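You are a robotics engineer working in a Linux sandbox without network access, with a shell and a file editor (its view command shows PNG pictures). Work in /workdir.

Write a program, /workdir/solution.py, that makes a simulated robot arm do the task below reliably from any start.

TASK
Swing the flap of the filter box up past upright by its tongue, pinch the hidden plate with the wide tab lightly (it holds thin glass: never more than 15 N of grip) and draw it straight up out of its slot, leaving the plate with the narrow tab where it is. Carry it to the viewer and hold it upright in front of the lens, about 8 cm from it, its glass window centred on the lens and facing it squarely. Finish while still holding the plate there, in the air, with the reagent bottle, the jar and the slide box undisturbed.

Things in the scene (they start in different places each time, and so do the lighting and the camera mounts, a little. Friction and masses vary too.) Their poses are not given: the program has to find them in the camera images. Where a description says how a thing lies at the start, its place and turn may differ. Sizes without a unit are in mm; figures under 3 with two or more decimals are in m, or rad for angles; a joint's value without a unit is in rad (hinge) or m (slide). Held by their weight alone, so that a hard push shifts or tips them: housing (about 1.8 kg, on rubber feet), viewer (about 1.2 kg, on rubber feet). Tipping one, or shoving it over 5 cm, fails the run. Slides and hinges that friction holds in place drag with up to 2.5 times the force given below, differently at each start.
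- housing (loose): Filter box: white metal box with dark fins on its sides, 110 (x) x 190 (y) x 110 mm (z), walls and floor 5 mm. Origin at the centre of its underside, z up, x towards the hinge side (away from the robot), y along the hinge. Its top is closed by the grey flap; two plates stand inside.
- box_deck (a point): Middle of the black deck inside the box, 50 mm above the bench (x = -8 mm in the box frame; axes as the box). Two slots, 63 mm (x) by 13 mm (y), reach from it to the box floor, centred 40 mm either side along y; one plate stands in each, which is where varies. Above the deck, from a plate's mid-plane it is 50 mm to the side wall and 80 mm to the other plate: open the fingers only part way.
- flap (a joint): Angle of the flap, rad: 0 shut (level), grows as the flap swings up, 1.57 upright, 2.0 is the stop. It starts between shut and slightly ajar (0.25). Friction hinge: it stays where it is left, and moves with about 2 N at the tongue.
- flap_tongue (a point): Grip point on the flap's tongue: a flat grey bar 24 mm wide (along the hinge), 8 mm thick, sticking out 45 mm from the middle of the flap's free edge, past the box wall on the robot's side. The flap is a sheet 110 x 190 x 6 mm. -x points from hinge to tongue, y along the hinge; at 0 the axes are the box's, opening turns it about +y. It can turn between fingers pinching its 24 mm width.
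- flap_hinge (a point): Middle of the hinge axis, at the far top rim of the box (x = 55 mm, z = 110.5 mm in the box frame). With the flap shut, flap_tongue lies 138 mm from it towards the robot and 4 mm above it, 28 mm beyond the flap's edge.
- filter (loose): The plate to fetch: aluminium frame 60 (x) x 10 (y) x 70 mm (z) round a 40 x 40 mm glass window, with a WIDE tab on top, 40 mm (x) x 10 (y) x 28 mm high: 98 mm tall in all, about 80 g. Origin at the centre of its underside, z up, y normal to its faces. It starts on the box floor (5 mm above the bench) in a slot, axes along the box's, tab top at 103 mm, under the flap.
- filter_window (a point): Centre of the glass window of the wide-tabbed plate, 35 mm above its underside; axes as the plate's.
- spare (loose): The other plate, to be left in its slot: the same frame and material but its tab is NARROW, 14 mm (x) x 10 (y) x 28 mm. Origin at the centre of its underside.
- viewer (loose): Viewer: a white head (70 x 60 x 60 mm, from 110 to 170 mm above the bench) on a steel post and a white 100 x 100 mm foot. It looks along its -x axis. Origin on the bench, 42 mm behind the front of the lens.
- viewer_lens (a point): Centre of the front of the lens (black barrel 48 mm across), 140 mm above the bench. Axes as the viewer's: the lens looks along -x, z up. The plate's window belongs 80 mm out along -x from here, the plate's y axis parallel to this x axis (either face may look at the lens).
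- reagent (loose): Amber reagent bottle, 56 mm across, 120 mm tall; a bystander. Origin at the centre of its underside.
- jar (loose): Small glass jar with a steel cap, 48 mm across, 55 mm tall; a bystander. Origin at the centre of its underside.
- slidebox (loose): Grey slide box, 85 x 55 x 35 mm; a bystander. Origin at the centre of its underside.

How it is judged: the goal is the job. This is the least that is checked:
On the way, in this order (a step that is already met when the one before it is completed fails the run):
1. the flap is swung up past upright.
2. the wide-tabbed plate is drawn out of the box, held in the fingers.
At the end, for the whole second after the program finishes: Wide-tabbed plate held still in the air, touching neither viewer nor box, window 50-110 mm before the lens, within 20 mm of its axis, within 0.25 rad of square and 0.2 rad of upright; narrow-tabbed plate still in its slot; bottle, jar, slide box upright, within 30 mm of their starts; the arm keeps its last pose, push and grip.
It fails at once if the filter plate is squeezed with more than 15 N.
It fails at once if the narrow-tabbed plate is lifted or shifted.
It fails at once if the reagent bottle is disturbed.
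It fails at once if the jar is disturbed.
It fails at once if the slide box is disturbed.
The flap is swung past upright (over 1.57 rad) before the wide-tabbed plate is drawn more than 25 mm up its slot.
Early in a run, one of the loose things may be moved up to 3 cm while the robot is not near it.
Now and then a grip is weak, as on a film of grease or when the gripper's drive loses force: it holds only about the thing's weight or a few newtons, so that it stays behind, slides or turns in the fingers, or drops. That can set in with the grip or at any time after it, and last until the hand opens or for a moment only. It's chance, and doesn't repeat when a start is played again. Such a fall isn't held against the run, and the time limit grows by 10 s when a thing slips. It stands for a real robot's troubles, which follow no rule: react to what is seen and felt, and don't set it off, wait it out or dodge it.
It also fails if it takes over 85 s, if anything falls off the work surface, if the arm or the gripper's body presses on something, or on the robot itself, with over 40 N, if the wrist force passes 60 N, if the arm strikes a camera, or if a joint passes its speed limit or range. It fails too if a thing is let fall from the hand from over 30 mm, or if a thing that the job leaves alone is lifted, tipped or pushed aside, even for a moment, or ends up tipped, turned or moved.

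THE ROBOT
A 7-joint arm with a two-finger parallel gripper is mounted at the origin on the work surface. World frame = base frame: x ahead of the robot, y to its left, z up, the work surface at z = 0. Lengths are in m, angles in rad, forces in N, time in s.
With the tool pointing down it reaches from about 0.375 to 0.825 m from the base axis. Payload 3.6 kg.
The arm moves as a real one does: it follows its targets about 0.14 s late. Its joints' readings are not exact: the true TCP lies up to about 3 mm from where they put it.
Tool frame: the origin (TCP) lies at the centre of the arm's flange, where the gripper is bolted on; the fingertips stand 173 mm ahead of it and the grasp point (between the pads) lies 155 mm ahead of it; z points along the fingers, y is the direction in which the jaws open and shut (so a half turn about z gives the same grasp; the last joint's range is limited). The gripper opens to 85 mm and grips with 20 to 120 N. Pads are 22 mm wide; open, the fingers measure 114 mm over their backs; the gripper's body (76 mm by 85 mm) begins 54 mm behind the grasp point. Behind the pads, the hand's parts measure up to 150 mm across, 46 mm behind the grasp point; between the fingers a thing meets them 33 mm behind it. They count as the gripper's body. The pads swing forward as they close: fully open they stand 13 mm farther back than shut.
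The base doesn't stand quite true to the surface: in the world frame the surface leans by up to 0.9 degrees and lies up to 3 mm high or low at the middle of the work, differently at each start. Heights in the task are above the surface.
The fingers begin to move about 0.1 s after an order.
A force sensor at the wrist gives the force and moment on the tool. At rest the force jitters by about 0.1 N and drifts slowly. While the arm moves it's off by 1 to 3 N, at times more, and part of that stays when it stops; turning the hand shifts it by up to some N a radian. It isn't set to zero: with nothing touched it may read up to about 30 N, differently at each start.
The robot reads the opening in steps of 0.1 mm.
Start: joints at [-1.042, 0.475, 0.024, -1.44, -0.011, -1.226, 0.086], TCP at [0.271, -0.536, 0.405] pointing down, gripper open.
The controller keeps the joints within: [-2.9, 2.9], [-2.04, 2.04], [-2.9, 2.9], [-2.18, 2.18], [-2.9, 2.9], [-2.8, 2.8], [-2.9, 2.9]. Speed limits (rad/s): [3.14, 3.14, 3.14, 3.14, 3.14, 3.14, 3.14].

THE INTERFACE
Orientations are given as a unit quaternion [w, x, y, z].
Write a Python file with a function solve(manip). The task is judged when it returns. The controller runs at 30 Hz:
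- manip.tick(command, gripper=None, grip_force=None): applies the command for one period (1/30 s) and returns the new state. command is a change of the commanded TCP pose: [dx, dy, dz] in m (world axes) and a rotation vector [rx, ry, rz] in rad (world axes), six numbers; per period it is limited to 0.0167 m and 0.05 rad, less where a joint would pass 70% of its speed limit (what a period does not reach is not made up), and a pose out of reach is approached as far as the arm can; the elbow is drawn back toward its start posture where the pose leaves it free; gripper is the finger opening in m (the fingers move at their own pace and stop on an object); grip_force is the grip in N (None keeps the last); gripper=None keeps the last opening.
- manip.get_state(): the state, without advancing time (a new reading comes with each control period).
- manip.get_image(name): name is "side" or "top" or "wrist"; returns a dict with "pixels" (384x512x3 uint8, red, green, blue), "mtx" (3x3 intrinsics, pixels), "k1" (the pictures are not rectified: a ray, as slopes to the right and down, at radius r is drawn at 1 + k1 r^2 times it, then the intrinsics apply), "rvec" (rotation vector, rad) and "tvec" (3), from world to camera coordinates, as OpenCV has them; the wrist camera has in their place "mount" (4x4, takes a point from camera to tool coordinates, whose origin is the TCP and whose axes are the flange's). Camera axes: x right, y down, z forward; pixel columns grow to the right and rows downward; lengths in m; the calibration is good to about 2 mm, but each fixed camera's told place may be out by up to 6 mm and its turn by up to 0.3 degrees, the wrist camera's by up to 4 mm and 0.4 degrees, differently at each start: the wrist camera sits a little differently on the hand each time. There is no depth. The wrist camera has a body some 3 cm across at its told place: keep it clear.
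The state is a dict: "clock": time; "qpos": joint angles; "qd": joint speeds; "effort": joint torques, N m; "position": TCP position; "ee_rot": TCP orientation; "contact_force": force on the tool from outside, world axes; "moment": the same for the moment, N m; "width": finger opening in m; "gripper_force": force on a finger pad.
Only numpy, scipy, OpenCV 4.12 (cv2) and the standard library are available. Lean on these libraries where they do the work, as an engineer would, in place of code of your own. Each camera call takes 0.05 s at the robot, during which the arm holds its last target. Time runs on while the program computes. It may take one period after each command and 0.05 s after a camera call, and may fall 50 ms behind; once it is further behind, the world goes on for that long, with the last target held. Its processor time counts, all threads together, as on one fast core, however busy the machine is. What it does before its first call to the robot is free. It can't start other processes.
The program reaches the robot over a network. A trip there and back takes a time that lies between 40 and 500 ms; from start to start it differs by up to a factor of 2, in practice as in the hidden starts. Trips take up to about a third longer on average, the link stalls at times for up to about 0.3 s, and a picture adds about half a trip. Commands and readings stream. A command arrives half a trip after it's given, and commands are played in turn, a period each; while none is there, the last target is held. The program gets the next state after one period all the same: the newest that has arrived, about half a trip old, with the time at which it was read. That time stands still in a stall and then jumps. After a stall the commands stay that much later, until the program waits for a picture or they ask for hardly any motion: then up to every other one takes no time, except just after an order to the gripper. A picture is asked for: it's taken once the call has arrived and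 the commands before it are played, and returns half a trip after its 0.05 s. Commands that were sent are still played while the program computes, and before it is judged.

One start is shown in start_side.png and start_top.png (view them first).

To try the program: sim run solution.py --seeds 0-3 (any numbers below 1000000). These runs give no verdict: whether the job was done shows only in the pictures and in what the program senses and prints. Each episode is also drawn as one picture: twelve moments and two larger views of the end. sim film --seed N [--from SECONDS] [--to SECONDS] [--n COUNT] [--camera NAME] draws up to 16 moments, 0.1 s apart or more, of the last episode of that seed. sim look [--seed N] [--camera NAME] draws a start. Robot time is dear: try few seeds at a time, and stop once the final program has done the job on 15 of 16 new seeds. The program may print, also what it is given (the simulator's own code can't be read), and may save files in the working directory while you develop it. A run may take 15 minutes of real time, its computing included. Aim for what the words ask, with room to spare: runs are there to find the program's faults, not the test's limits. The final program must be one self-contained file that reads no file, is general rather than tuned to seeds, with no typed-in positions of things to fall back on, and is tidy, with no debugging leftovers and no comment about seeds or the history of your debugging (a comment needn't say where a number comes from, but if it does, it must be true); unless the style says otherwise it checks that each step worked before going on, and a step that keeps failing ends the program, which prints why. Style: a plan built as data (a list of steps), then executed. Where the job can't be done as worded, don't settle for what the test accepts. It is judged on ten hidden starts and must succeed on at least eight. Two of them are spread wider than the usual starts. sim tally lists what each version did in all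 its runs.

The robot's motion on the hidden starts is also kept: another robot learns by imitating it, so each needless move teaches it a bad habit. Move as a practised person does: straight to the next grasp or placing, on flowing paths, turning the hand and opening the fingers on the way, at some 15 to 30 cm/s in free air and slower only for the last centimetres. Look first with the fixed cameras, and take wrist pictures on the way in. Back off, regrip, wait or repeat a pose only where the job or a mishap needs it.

View /workdir/start_side.png

View /workdir/start_top.png

```bash
cd /workdir; ls -la; sim --help; sim run --help; sim film --help; sim look --help; nproc; python3 -V; python3 -c "import matplotlib, PIL"
```

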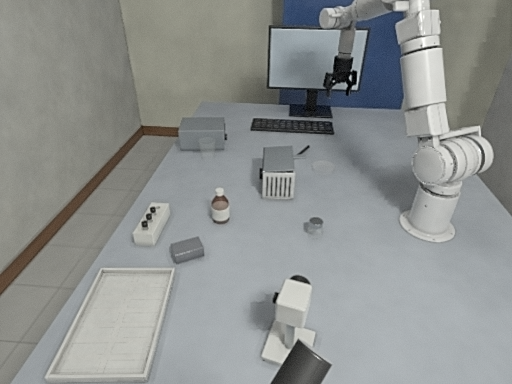

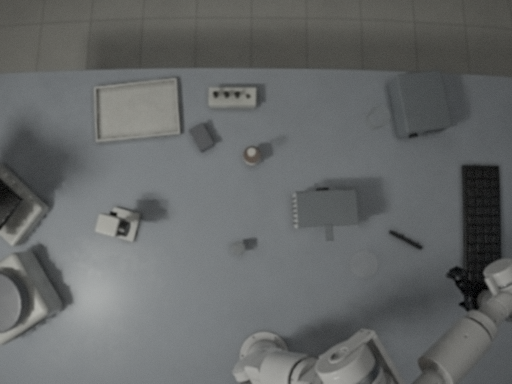

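```text
total 492
drwxr-xr-x  3 agent agent   4096 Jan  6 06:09 .
drwxr-xr-x 23 root  root    4096 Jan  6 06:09 ..
drwxr-xr-x  2 agent agent   4096 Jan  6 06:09 pics
-rw-r--r--  1 agent agent 259010 Jan  1  1970 start_side.png
-rw-r--r--  1 agent agent 227236 Jan  1  1970 start_top.png
usage: sim [-h] {run,look,film,tally} ...

positional arguments:
  {run,look,film,tally}

options:
  -h, --help            show this help message and exit
usage: sim run [-h] [--seeds SEEDS] [--film] program

positional arguments:
  program

options:
  -h, --help     show this help message and exit
  --seeds SEEDS
  --film
usage: sim film [-h] [--seed SEED] [--from START] [--to STOP] [--n N]
                [--camera CAMERA]

options:
  -h, --help       show this help message and exit
  --seed SEED
  --from START
  --to STOP
  --n N
  --camera CAMERA
usage: sim look [-h] [--seed SEED] [--camera CAMERA]

options:
  -h, --help       show this help message and exit
  --seed SEED
  --camera CAMERA
4
Python 3.13.15
Traceback (most recent call last):
  File "<string>", line 1, in <module>
    import matplotlib, PIL
ModuleNotFoundError: No module named 'matplotlib'
```

```bash
cd /workdir; for s in 0 1 2 3; do sim look --seed $s; done; sim look --seed 0 --camera wrist; ls -la pics; sim tally
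```

```text
picture: /workdir/pics/look_1.png
picture: /workdir/pics/look_2.png
picture: /workdir/pics/look_3.png
picture: /workdir/pics/look_4.png
picture: /workdir/pics/look_5.png
total 1288
drwxr-xr-x 2 agent agent   4096 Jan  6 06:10 .
drwxr-xr-x 3 agent agent   4096 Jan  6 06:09 ..
-rw-r--r-- 1 agent agent 258579 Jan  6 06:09 look_1.png
-rw-r--r-- 1 agent agent 261493 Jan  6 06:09 look_2.png
-rw-r--r-- 1 agent agent 252738 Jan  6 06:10 look_3.png
-rw-r--r-- 1 agent agent 258620 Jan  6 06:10 look_4.png
-rw-r--r-- 1 agent agent 270133 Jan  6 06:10 look_5.png
no runs yet
```

```bash
cd /workdir; mkdir -p data; cat > probe.py <<'E'
import numpy as np, pickle, time, os, glob
def solve(manip):
    d={'s':manip.get_state()}
    for n in ['top','side','wrist']:
        d[n]=manip.get_image(n)
        print(n,{k:v for k,v in d[n].items() if k!='pixels'}, manip.get_state()['clock'])
    d['top2']=manip.get_image('top')
    print(d['s'])
    i=len(glob.glob('/workdir/data/p*.pkl'))
    pickle.dump(d,open('/workdir/data/p%d_%d.pkl'%(i,os.getpid()),'wb'))
    print('saved',i,os.getpid(),os.getcwd())
E
time sim run probe.py --seeds 0-1; ls data pics
```

```text
seed 0: ran (2.64 s)
  peaks (forces smoothed over 0.04 s; joint_speed as a share of its limit): {'wrist_N': 0.15, 'joint_speed': 0.0}
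  printed:
    top {'mtx': array([[384.37637713,   0.        , 251.87555249],
           [  0.        , 384.37637713, 191.79583744],
           [  0.        ,   0.        ,   1.        ]]), 'k1': -0.11121640417660673, 'rvec': array([ 2.15825037, -2.17487158,  0.10314381]), 'tvec': array([0.03011294, 0.56531745, 1.24894839])} 0.2583
    side {'mtx': array([[359.90705508,   0.        , 253.92082533],
           [  0.        , 359.90705508, 186.75528753],
           [  0.        ,   0.        ,   1.        ]]), 'k1': 0.03945648277026716, 'rvec': array([ 0.12298327, -2.73233977,  1.4968758 ]), 'tvec': array([0.55692715, 0.11028191, 1.19430406])} 0.5833
    wrist {'mtx': array([[288.59578494,   0.        , 257.17085217],
           [  0.        , 288.59578494, 191.75813375],
           [  0.        ,   0.        ,   1.        ]]), 'k1': -0.06263696622227578, 'mount': array([[ 3.04031669e-04, -9.54759761e-01, -2.97378052e-01,
             7.61963213e-02],
           [ 9.99999074e-01,  6.84797374e-04, -1.17623203e-03,
            -6.40464529e-03],
           [ 1.32666272e-03, -2.97377419e-01,  9.54759085e-01,
             3.03144839e-02],
           [ 0.00000000e+00,  0.00000000e+00,  0.00000000e+00,
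             1.00000000e+00]])} 0.9
    {'clock': 0.0, 'qpos': array([-1.03858182,  0.47922831,  0.02638335, -1.44042344, -0.00821816,
           -1.22563131,  0.08594357]), 'qd': array([-0.00309599, -0.00039167, -0.00150972,  0.00035582,  0.00051852,
            0.00147067, -0.00020339]), 'effort': array([-2.03577845e-01, -3.65264201e+01, -2.40713654e+00,  1.90130512e+01,
           -1.20661605e+00,  1.13215184e-01,  2.15971684e-02]), 'position': array([ 0.27442229, -0.53433818,  0.4020802 ]), 'ee_rot': array([-2.77387128e-03,  8.53072450e-01, -5.21784783e-01, -5.84005734e-04]), 'contact_force': array([  6.08706841,  11.7998448 , -19.77115032]), 'moment': array([ 0.36234334, -0.01909655,  0.09900552]), 'gripper_force': 0.0, 'width': 0.085455}
    saved 0 1162 /workdir
seed 1: ran (2.65 s)
  peaks (forces smoothed over 0.04 s; joint_speed as a share of its limit): {'wrist_N': 0.09, 'joint_speed': 0.0}
  printed:
    top {'mtx': array([[384.37637713,   0.        , 251.87555249],
           [  0.        , 384.37637713, 191.79583744],
           [  0.        ,   0.        ,   1.        ]]), 'k1': -0.11121640417660673, 'rvec': array([ 2.14854835, -2.1924246 ,  0.10540325]), 'tvec': array([0.05245823, 0.56117194, 1.27074638])} 0.2333
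    side {'mtx': array([[359.90705508,   0.        , 253.92082533],
           [  0.        , 359.90705508, 186.75528753],
           [  0.        ,   0.        ,   1.        ]]), 'k1': 0.03945648277026716, 'rvec': array([ 0.06854604, -2.72787948,  1.49333429]), 'tvec': array([0.55756693, 0.08342579, 1.21911798])} 0.575
    wrist {'mtx': array([[288.59578494,   0.        , 257.17085217],
           [  0.        , 288.59578494, 191.75813375],
           [  0.        ,   0.        ,   1.        ]]), 'k1': -0.06263696622227578, 'mount': array([[ 3.04031669e-04, -9.54759761e-01, -2.97378052e-01,
             7.61960568e-02],
           [ 9.99999074e-01,  6.84797374e-04, -1.17623203e-03,
            -6.40263421e-03],
           [ 1.32666272e-03, -2.97377419e-01,  9.54759085e-01,
             3.03156196e-02],
           [ 0.00000000e+00,  0.00000000e+00,  0.00000000e+00,
             1.00000000e+00]])} 0.9083
    {'clock': 0.0, 'qpos': array([-1.04606268,  0.47922846,  0.02652831, -1.4404289 , -0.00815846,
           -1.22512745,  0.08450146]), 'qd': array([-2.37471909e-03, -1.08179609e-04,  5.66203385e-04,  1.84440741e-03,
            3.54935220e-04, -9.79256266e-05,  6.95502141e-04]), 'effort': array([ 3.80720073e-01, -3.65524862e+01, -2.11979130e+00,  1.90215064e+01,
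           -1.18575810e+00,  1.62290472e-01,  2.12422144e-02]), 'position': array([ 0.27052523, -0.53640934,  0.40206769]), 'ee_rot': array([-2.71856638e-03,  8.51521477e-01, -5.24312580e-01, -3.20950456e-04]), 'contact_force': array([  1.78495773, -11.17748174,  -5.09632517]), 'moment': array([ 0.02791433,  0.00040588, -0.00103277]), 'gripper_force': 0.0, 'width': 0.085455}
    saved 1 1163 /workdir
2 run
data:
p0_1162.pkl
p1_1163.pkl

pics:
look_1.png
look_2.png
look_3.png
look_4.png
look_5.png

real	0m11.596s
user	0m0.056s
sys	0m0.021s
```

```bash
cd /workdir; sed -i '/print(n,/d;/print(d\[/d' probe.py; sim run probe.py --seeds 2-11 | grep saved; cat > mont.py <<'E'
import pickle,glob,cv2,numpy as np
fs=sorted(glob.glob('data/p*.pkl'),key=lambda f:int(f.split('_')[1][:-4]))
D=[pickle.load(open(f,'rb')) for f in fs]
for n in ['top','side']:
    im=np.vstack([np.hstack([D[3*r+c][n]['pixels'] for c in range(3)]) for r in range(4)])
    cv2.imwrite(f'm_{n}.png',im[...,::-1])
cv2.imwrite('m_wrist.png',cv2.resize(D[0]['wrist']['pixels'][...,::-1],None,fx=2,fy=2))
for d in D:
    for n in ['top','side']:
        R=cv2.Rodrigues(d[n]['rvec'])[0]; print(n,(-R.T@d[n]['tvec']).round(3),R[2].round(2),end=' ')
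    print()
E
python3 mont.py
```

View /workdir/m_top.png

View /workdir/m_side.png

View /workdir/m_wrist.png

```text
    saved 4 1561 /workdir
    saved 2 1562 /workdir
    saved 5 1564 /workdir
    saved 3 1567 /workdir
    saved 6 2314 /workdir
    saved 7 2317 /workdir
    saved 8 2320 /workdir
    saved 9 2323 /workdir
    saved 11 3066 /workdir
    saved 10 3069 /workdir
top [0.436 0.019 1.3  ] [ 0.1   0.01 -0.99] side [0.491 0.989 0.727] [ 0.06 -0.84 -0.54] 
top [0.435 0.041 1.32 ] [ 0.1  0.  -1. ] side [0.5  1.01 0.73] [ 0.05 -0.84 -0.54] 
top [0.427 0.043 1.323] [ 0.11 -0.01 -0.99] side [0.485 1.006 0.762] [ 0.07 -0.83 -0.55] 
top [0.423 0.034 1.32 ] [ 0.09  0.01 -1.  ] side [0.46  1.016 0.718] [ 0.07 -0.86 -0.51] 
top [0.431 0.03  1.326] [ 0.1   0.01 -0.99] side [0.513 0.985 0.746] [ 0.02 -0.84 -0.54] 
top [0.429 0.035 1.309] [ 0.1  -0.01 -1.  ] side [0.474 0.997 0.748] [ 0.07 -0.84 -0.54] 
top [0.47  0.022 1.315] [ 0.08  0.   -1.  ] side [0.499 0.994 0.735] [ 0.04 -0.85 -0.52] 
top [0.406 0.015 1.303] [ 0.12  0.03 -0.99] side [0.468 0.982 0.749] [ 0.06 -0.82 -0.57] 
top [0.457 0.05  1.314] [ 0.08 -0.02 -1.  ] side [0.51  0.998 0.754] [ 0.04 -0.84 -0.54] 
top [0.442 0.046 1.323] [ 0.1  -0.01 -0.99] side [0.512 1.016 0.733] [ 0.05 -0.84 -0.54] 
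top [0.469 0.023 1.331] [ 0.05 -0.   -1.  ] side [0.516 1.01  0.763] [ 0.04 -0.84 -0.55] 
top [0.418 0.038 1.325] [ 0.11  0.01 -0.99] side [0.494 0.997 0.751] [ 0.04 -0.83 -0.56]
```

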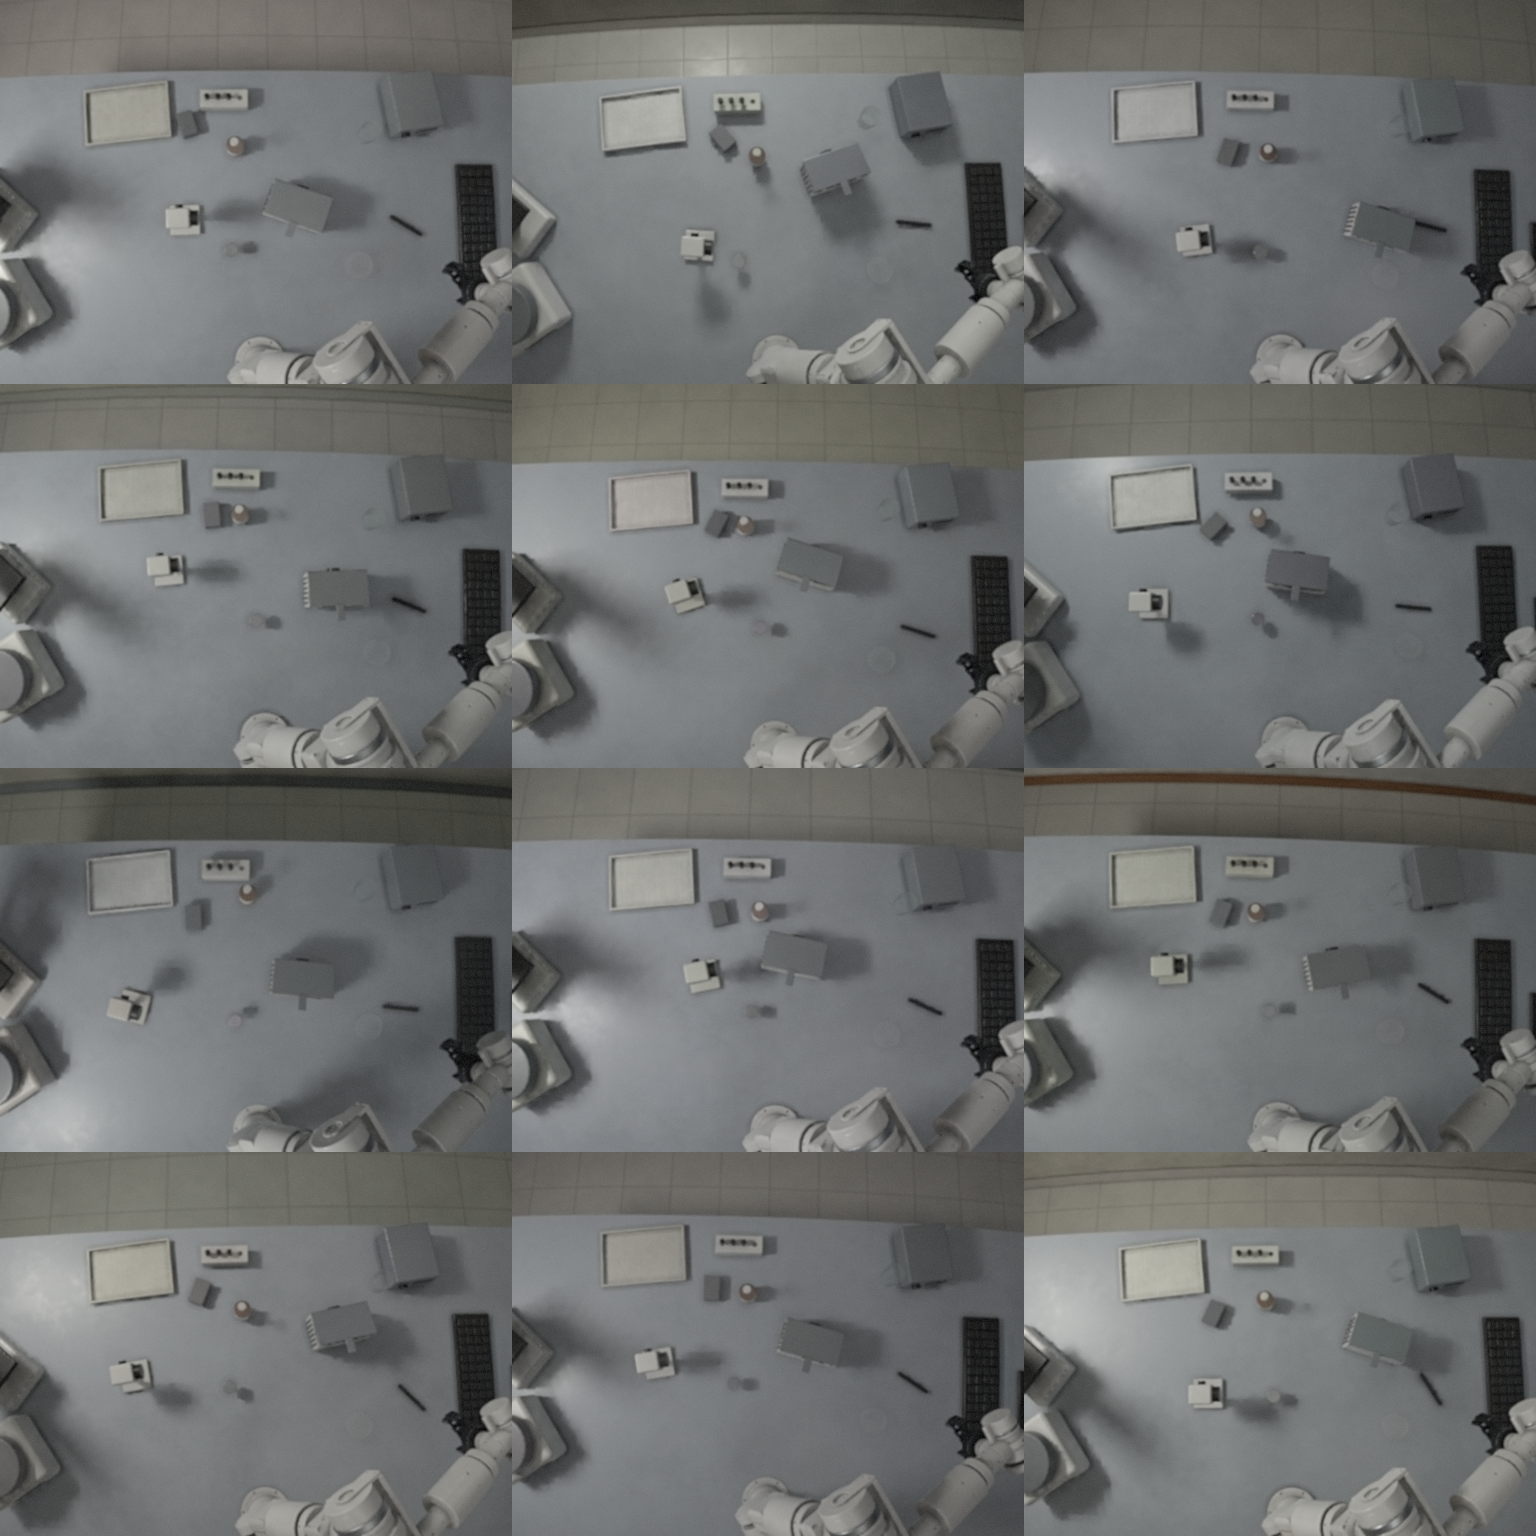

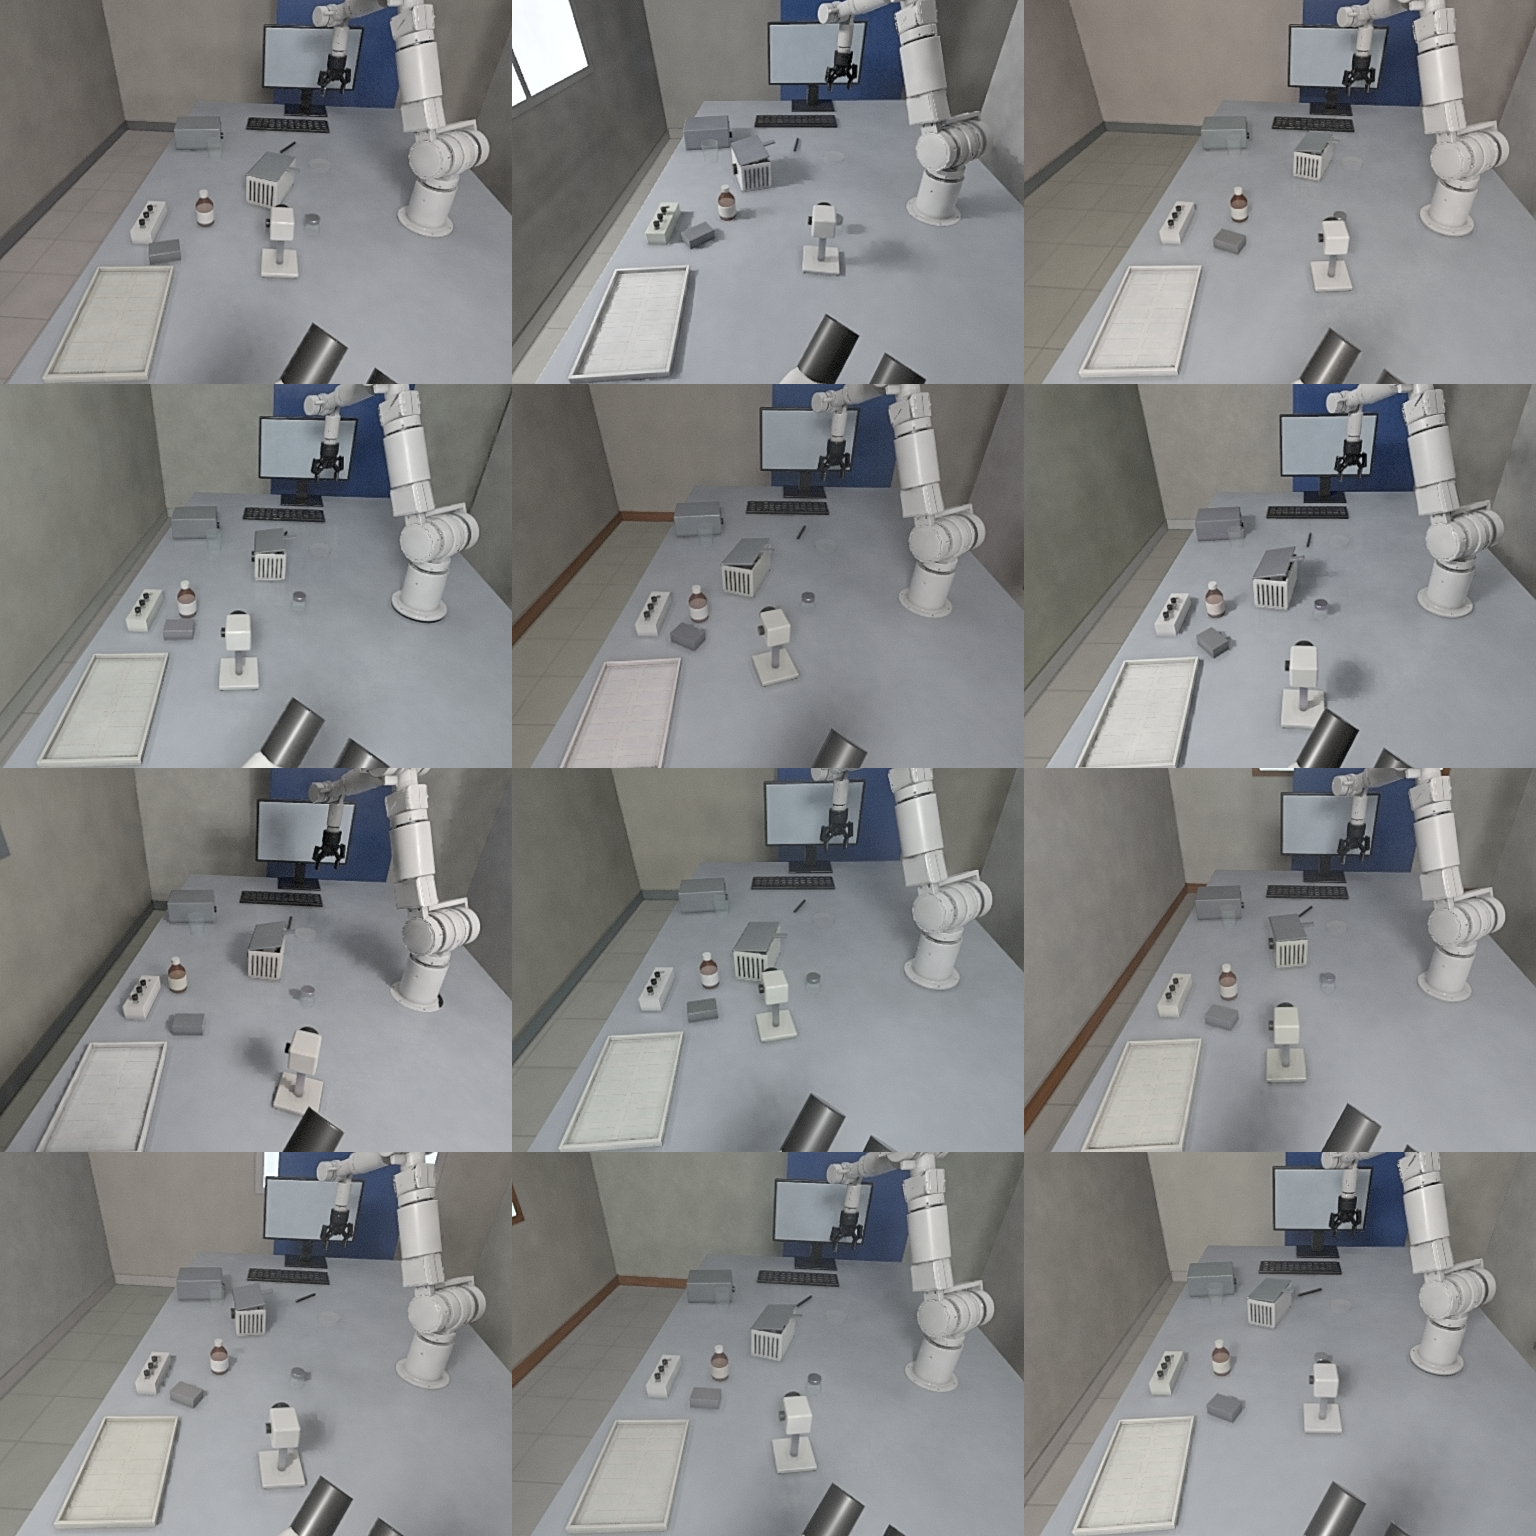

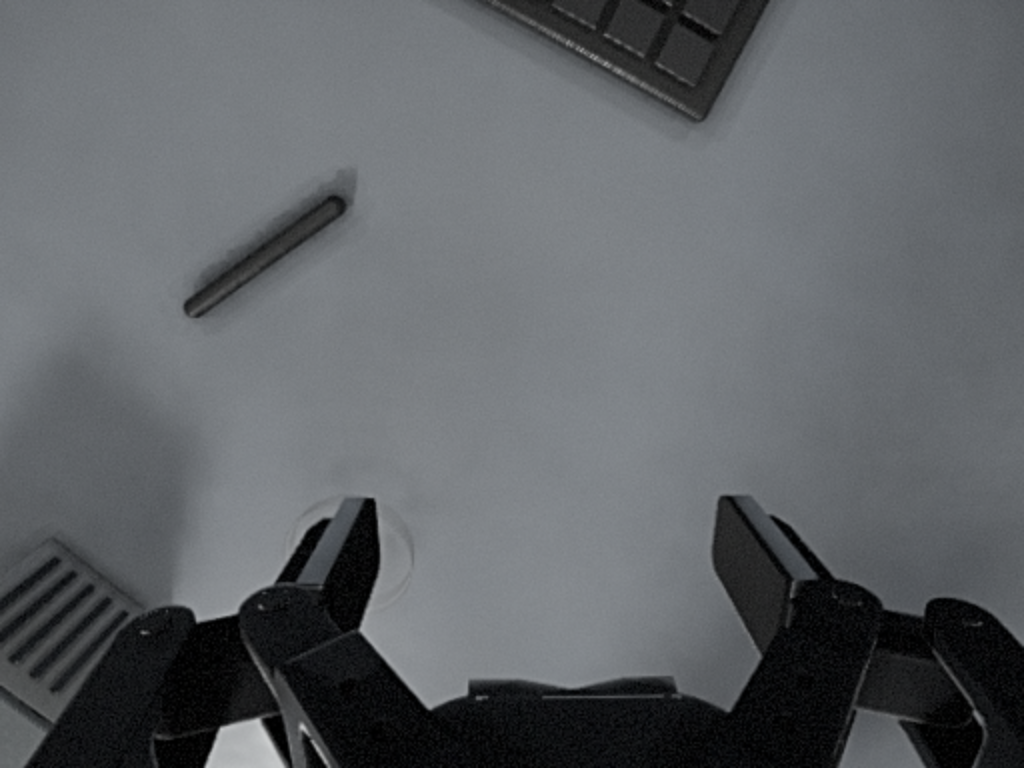

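```bash
cd /workdir; cat > z.py <<'E'
import pickle,glob,cv2,numpy as np
fs=sorted(glob.glob('data/p*.pkl'),key=lambda f:int(f.split('_')[1][:-4]))
D=[pickle.load(open(f,'rb')) for f in fs]
def c(i,n,x,y,g=1): 
    return cv2.resize(np.clip(D[i][n]['pixels'][y-50:y+50,x-50:x+50,::-1]*float(g),0,255).astype('u1'),None,fx=4,fy=4,interpolation=cv2.INTER_CUBIC)
im=np.vstack([np.hstack([c(0,'top',298,205,1.5),c(0,'side',270,180),c(0,'top',185,220,1.4),c(0,'side',280,240)]),
np.hstack([c(1,'top',325,175,1.5),c(1,'side',240,165),c(1,'top',185,245,1.4),c(1,'side',310,240)]),
np.hstack([c(5,'top',275,190,1.5),c(5,'side',255,195),c(5,'top',125,220,1.4),c(5,'side',280,300)])])
cv2.imwrite('z.png',im)
E
python3 z.py
```

View /workdir/z.png

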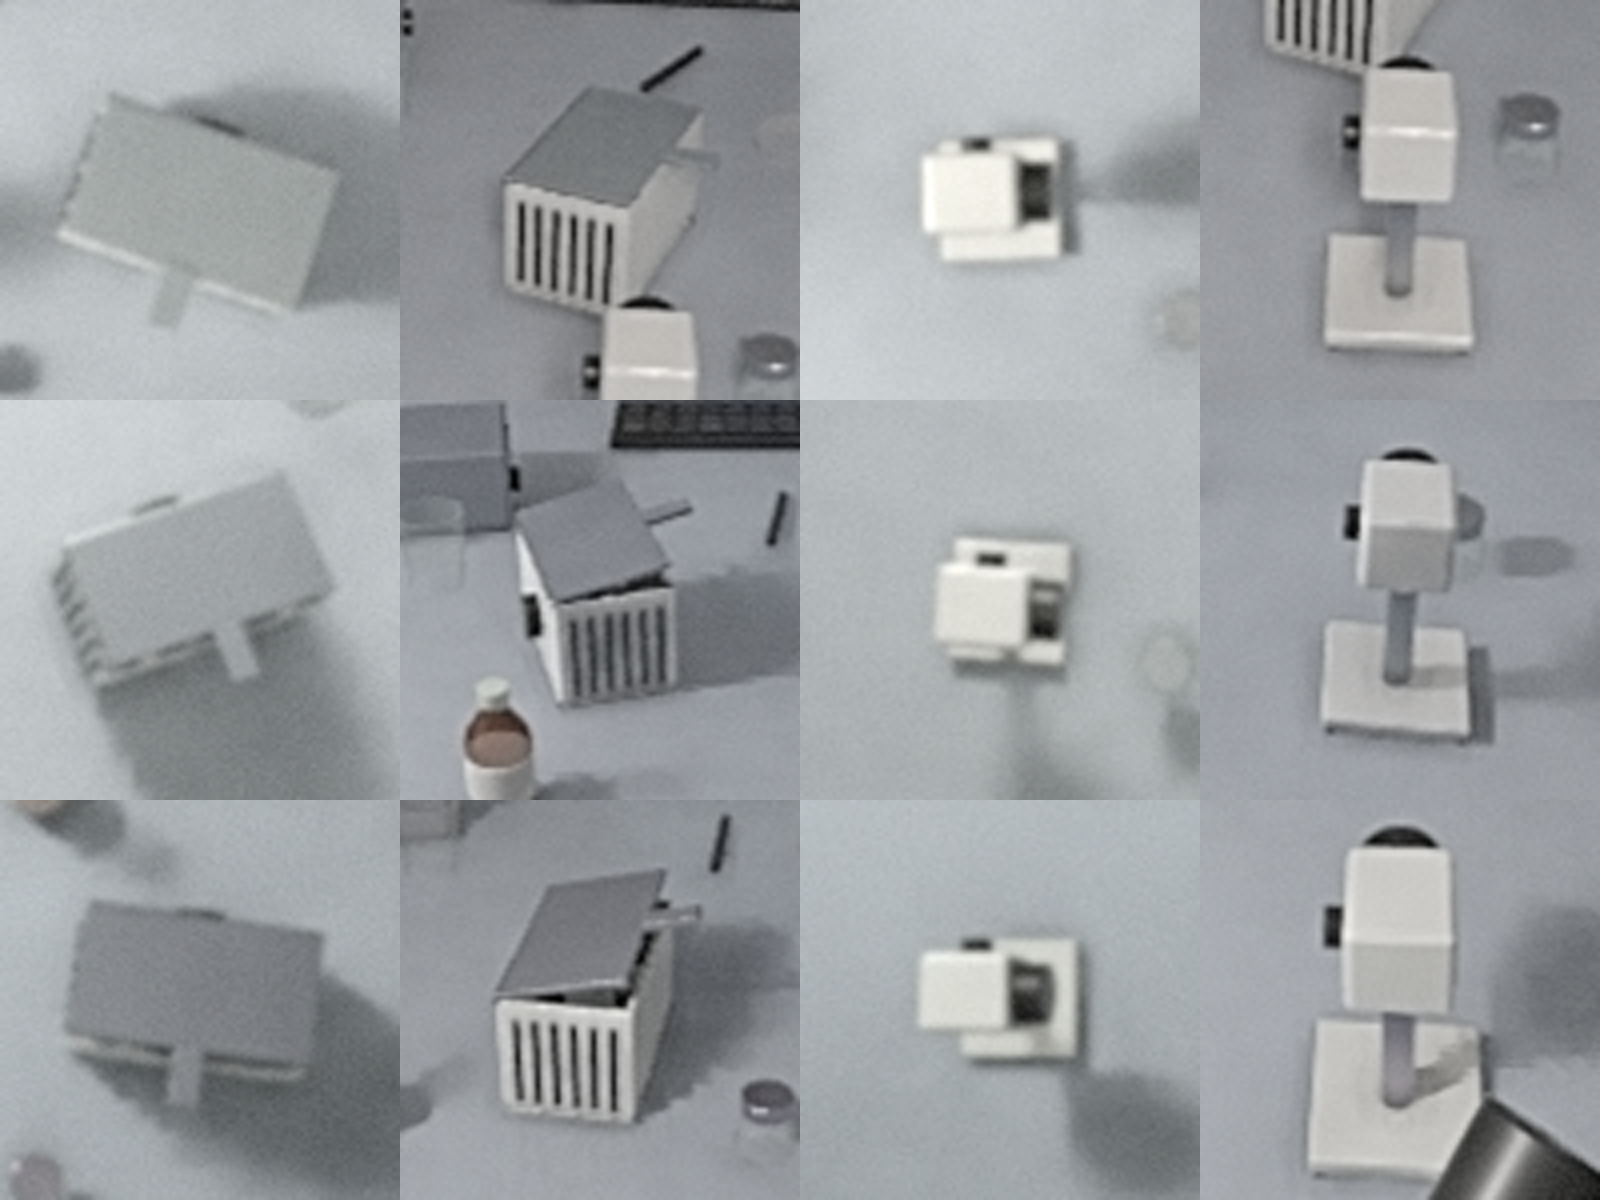

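```bash
cd /workdir; cat > vis.py <<'E'
import cv2
import numpy as np
from scipy.optimize import least_squares
from scipy.spatial.transform import Rotation

def pose(position=(0, 0, 0), turn=(0, 0, 0)):
    T = np.eye(4)
    T[:3, :3] = cv2.Rodrigues(np.array(turn, float))[0]
    T[:3, 3] = position
    return T

def apply(T, points):
    return np.asarray(points) @ T[:3, :3].T + T[:3, 3]

class View:
    def __init__(self, image, tool=None):
        self.rgb=image['pixels']
        self.grey = cv2.cvtColor(image["pixels"], cv2.COLOR_RGB2GRAY).astype(np.float32)
        self.mtx, self.k1 = image["mtx"], image["k1"]
        if tool is None:
            self.camera = np.linalg.inv(pose(image["tvec"], image["rvec"]))
        else:
            self.camera = tool @ image["mount"]
        self.inverse = np.linalg.inv(self.camera)
    def project(self, points):
        c = apply(self.inverse, points)
        s = c[..., :2] / np.maximum(c[..., 2:], 1e-3)
        r2 = np.minimum((s * s).sum(-1, keepdims=True), 2.0)
        return s * (1 + self.k1 * r2) * self.mtx[[0, 1], [0, 1]] + self.mtx[:2, 2]
def sample(image, uv):
    uv = uv.astype(np.float32)
    return cv2.remap(image, uv[..., 0], uv[..., 1], cv2.INTER_LINEAR, borderMode=cv2.BORDER_REPLICATE)

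CELL=0.004
XS=np.arange(0.2,0.95,CELL); YS=np.arange(-0.75,0.75,CELL)
def plan_view(view,image,z):
    grid=np.stack(np.broadcast_arrays(XS[:,None],YS[None,:],z),-1)
    return sample(image,view.project(grid))
def vote(layer,points,yaw):
    c,s=np.cos(yaw),np.sin(yaw)
    cells=np.rint(np.asarray(points)@np.array([[c,s],[-s,c]])/CELL).astype(int)
    pad=np.abs(cells).max(); P=np.pad(layer,pad); h,w=layer.shape
    return sum(P[i:i+h,j:j+w] for i,j in cells+pad)/len(cells)
def line(a,b,n): return np.linspace(a,b,n)
def patch(x0,x1,y0,y1,n=3): return [(x,y) for x in np.linspace(x0,x1,n) for y in np.linspace(y0,y1,n)]
def peaks(scores,yaws,n):
    best=scores.max(0); out=[]
    for _ in range(n):
        i,j=np.unravel_index(best.argmax(),best.shape)
        out.append((XS[i],YS[j],yaws[scores[:,i,j].argmax()],best[i,j]))
        best[max(i-12,0):i+13,max(j-12,0):j+13]=-9
    return out
def spot_box(top,side):
    lg=np.log(side.grey+10)
    stripes=cv2.morphologyEx(lg,cv2.MORPH_BLACKHAT,np.ones((1,5),np.uint8))-cv2.morphologyEx(lg,cv2.MORPH_BLACKHAT,np.ones((7,1),np.uint8))
    stripes=np.clip(cv2.blur(stripes,(5,3))/0.25,0,1)
    fins=np.mean([plan_view(side,stripes,z) for z in (0.025,0.055,0.085)],0)
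    lid=cv2.GaussianBlur(plan_view(top,np.log(top.grey+10),0.118),(0,0),0.8)
    gx,gy=cv2.Sobel(lid,-1,0,1)/8,cv2.Sobel(lid,-1,1,0)/8
    yaws=np.arange(-1.0,1.01,0.08); S=[]
    for yaw in yaws:
        c,s=np.cos(yaw),np.sin(yaw)
        u,v=np.abs(c*gx+s*gy),np.abs(c*gy-s*gx)
        ex,ey=np.tanh(np.maximum(u-v,0)/0.015),np.tanh(np.maximum(v-u,0)/0.015)
        S.append(vote(ex,[(x,y) for x in(-.055,.055) for y in np.linspace(-.08,.08,6)],yaw)
          +vote(ey,[(x,y) for y in(-.095,.095) for x in np.linspace(-.04,.04,4)]+[(x,y) for y in(-.012,.012) for x in (-.075,-.09)],yaw)
          +1.5*vote(fins,line((-.04,.096),(.04,.096),7),yaw))
    return peaks(np.array(S),yaws,2)
def spot_viewer(top,side):
    def rel(v):
        lg=np.log(v.grey+10); return lg-np.log(cv2.medianBlur(v.grey.astype(np.uint8),81).astype(np.float32)+10)
    t,s=rel(top),rel(side)
    wt,ws,dk=np.clip(t/0.2,0,1),np.clip(s/0.2,0,1),np.clip(-t/0.4,0,1)
    head=np.minimum(plan_view(top,wt,.17),plan_view(side,ws,.17))
    foot=plan_view(side,ws,.012); barrel=plan_view(top,dk,.15); ft=plan_view(top,wt,.012)
    yaws=np.arange(-np.pi,np.pi,0.12); S=[]
    sq=lambda h:[(x,y) for x in(-h,0,h) for y in(-h,0,h) if x or y]
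    for yaw in yaws:
        S.append(vote(head,patch(-.003,.05,-.022,.022),yaw)+vote(barrel,patch(-.036,-.02,-.015,.015,2),yaw)
           +vote((foot+ft)/2,np.array(sq(.042))+(.02,0),yaw)-vote((foot+ft)/2,np.array(sq(.06))+(.02,0),yaw))
    return peaks(np.array(S),yaws,2)
E
cat > t1.py <<'E'
from vis import *
import pickle,glob,time
fs=sorted(glob.glob('data/p*.pkl'),key=lambda f:int(f.split('_')[1][:-4]))
D=[pickle.load(open(f,'rb')) for f in fs]
np.set_printoptions(precision=3,suppress=True,linewidth=200)
for d in D:
    t,s=View(d['top']),View(d['side']); t0=time.time()
    b=spot_box(t,s); t1=time.time(); v=spot_viewer(t,s)
    print(np.ravel(b),np.ravel(v),round(t1-t0,2),round(time.time()-t1,2))
cv2.imwrite('z.png',np.vstack([np.hstack([cv2.resize(np.clip(D[4*r+c]['wrist']['pixels'][230:340,130:420,::-1]*1.6,0,255).astype('u1'),None,fx=1.5,fy=1.5) for c in range(4)]) for r in range(3)]))
E
python3 t1.py
```

View /workdir/z.png

```text
[ 0.512 -0.118 -0.36   3.171  0.48  -0.066 -1.     1.674] [0.472 0.23  1.658 2.405 0.8   0.298 1.658 1.439] 0.55 0.26
[ 0.632 -0.19   0.36   2.703  0.5   -0.178 -1.     1.761] [0.392 0.238 1.418 2.292 0.716 0.482 0.098 1.378] 0.34 0.3
[ 0.452 -0.318 -0.28   2.912  0.4   -0.27  -0.92   1.706] [ 0.404  0.274  1.658  2.508  0.396  0.326 -1.342  1.388] 0.3 0.26
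[ 0.504 -0.222  0.04   2.843  0.452 -0.218 -0.36   1.743] [0.556 0.322 1.658 2.439 0.836 0.046 1.658 1.472] 0.32 0.28
[ 0.6   -0.102 -0.28   3.155  0.708 -0.066  0.92   1.714] [0.508 0.29  1.898 2.201 0.808 0.294 1.778 1.392] 0.32 0.25
[ 0.568 -0.038 -0.12   3.35   0.516 -0.026 -0.68   2.097] [0.468 0.418 1.538 2.298 0.828 0.054 0.938 1.467] 0.33 0.27
[ 0.504 -0.138 -0.04   3.169  0.556 -0.126  0.44   1.926] [0.4   0.406 1.418 1.979 0.812 0.294 1.898 1.377] 0.33 0.24
[ 0.572 -0.05  -0.2    3.187  0.628 -0.046  0.2    1.844] [0.508 0.234 1.778 2.346 0.808 0.298 1.658 1.429] 0.31 0.25
[ 0.536 -0.182  0.2    3.068  0.548 -0.234  0.28   1.753] [0.52  0.346 1.658 2.107 0.812 0.298 1.658 1.436] 0.33 0.26
[ 0.624 -0.262  0.28   2.886  0.572 -0.238 -0.28   2.021] [0.48  0.422 1.778 1.823 0.836 0.058 0.938 1.371] 0.32 0.27
[ 0.544 -0.13  -0.28   2.991  0.56  -0.078 -0.04   1.578] [ 0.472  0.362  1.778  2.355  0.332  0.69  -0.022  1.6  ] 0.36 0.28
[ 0.568 -0.29  -0.36   2.814  0.584 -0.238 -0.28   1.622] [0.392 0.262 1.538 2.019 0.804 0.302 1.418 1.313] 0.32 0.28
```

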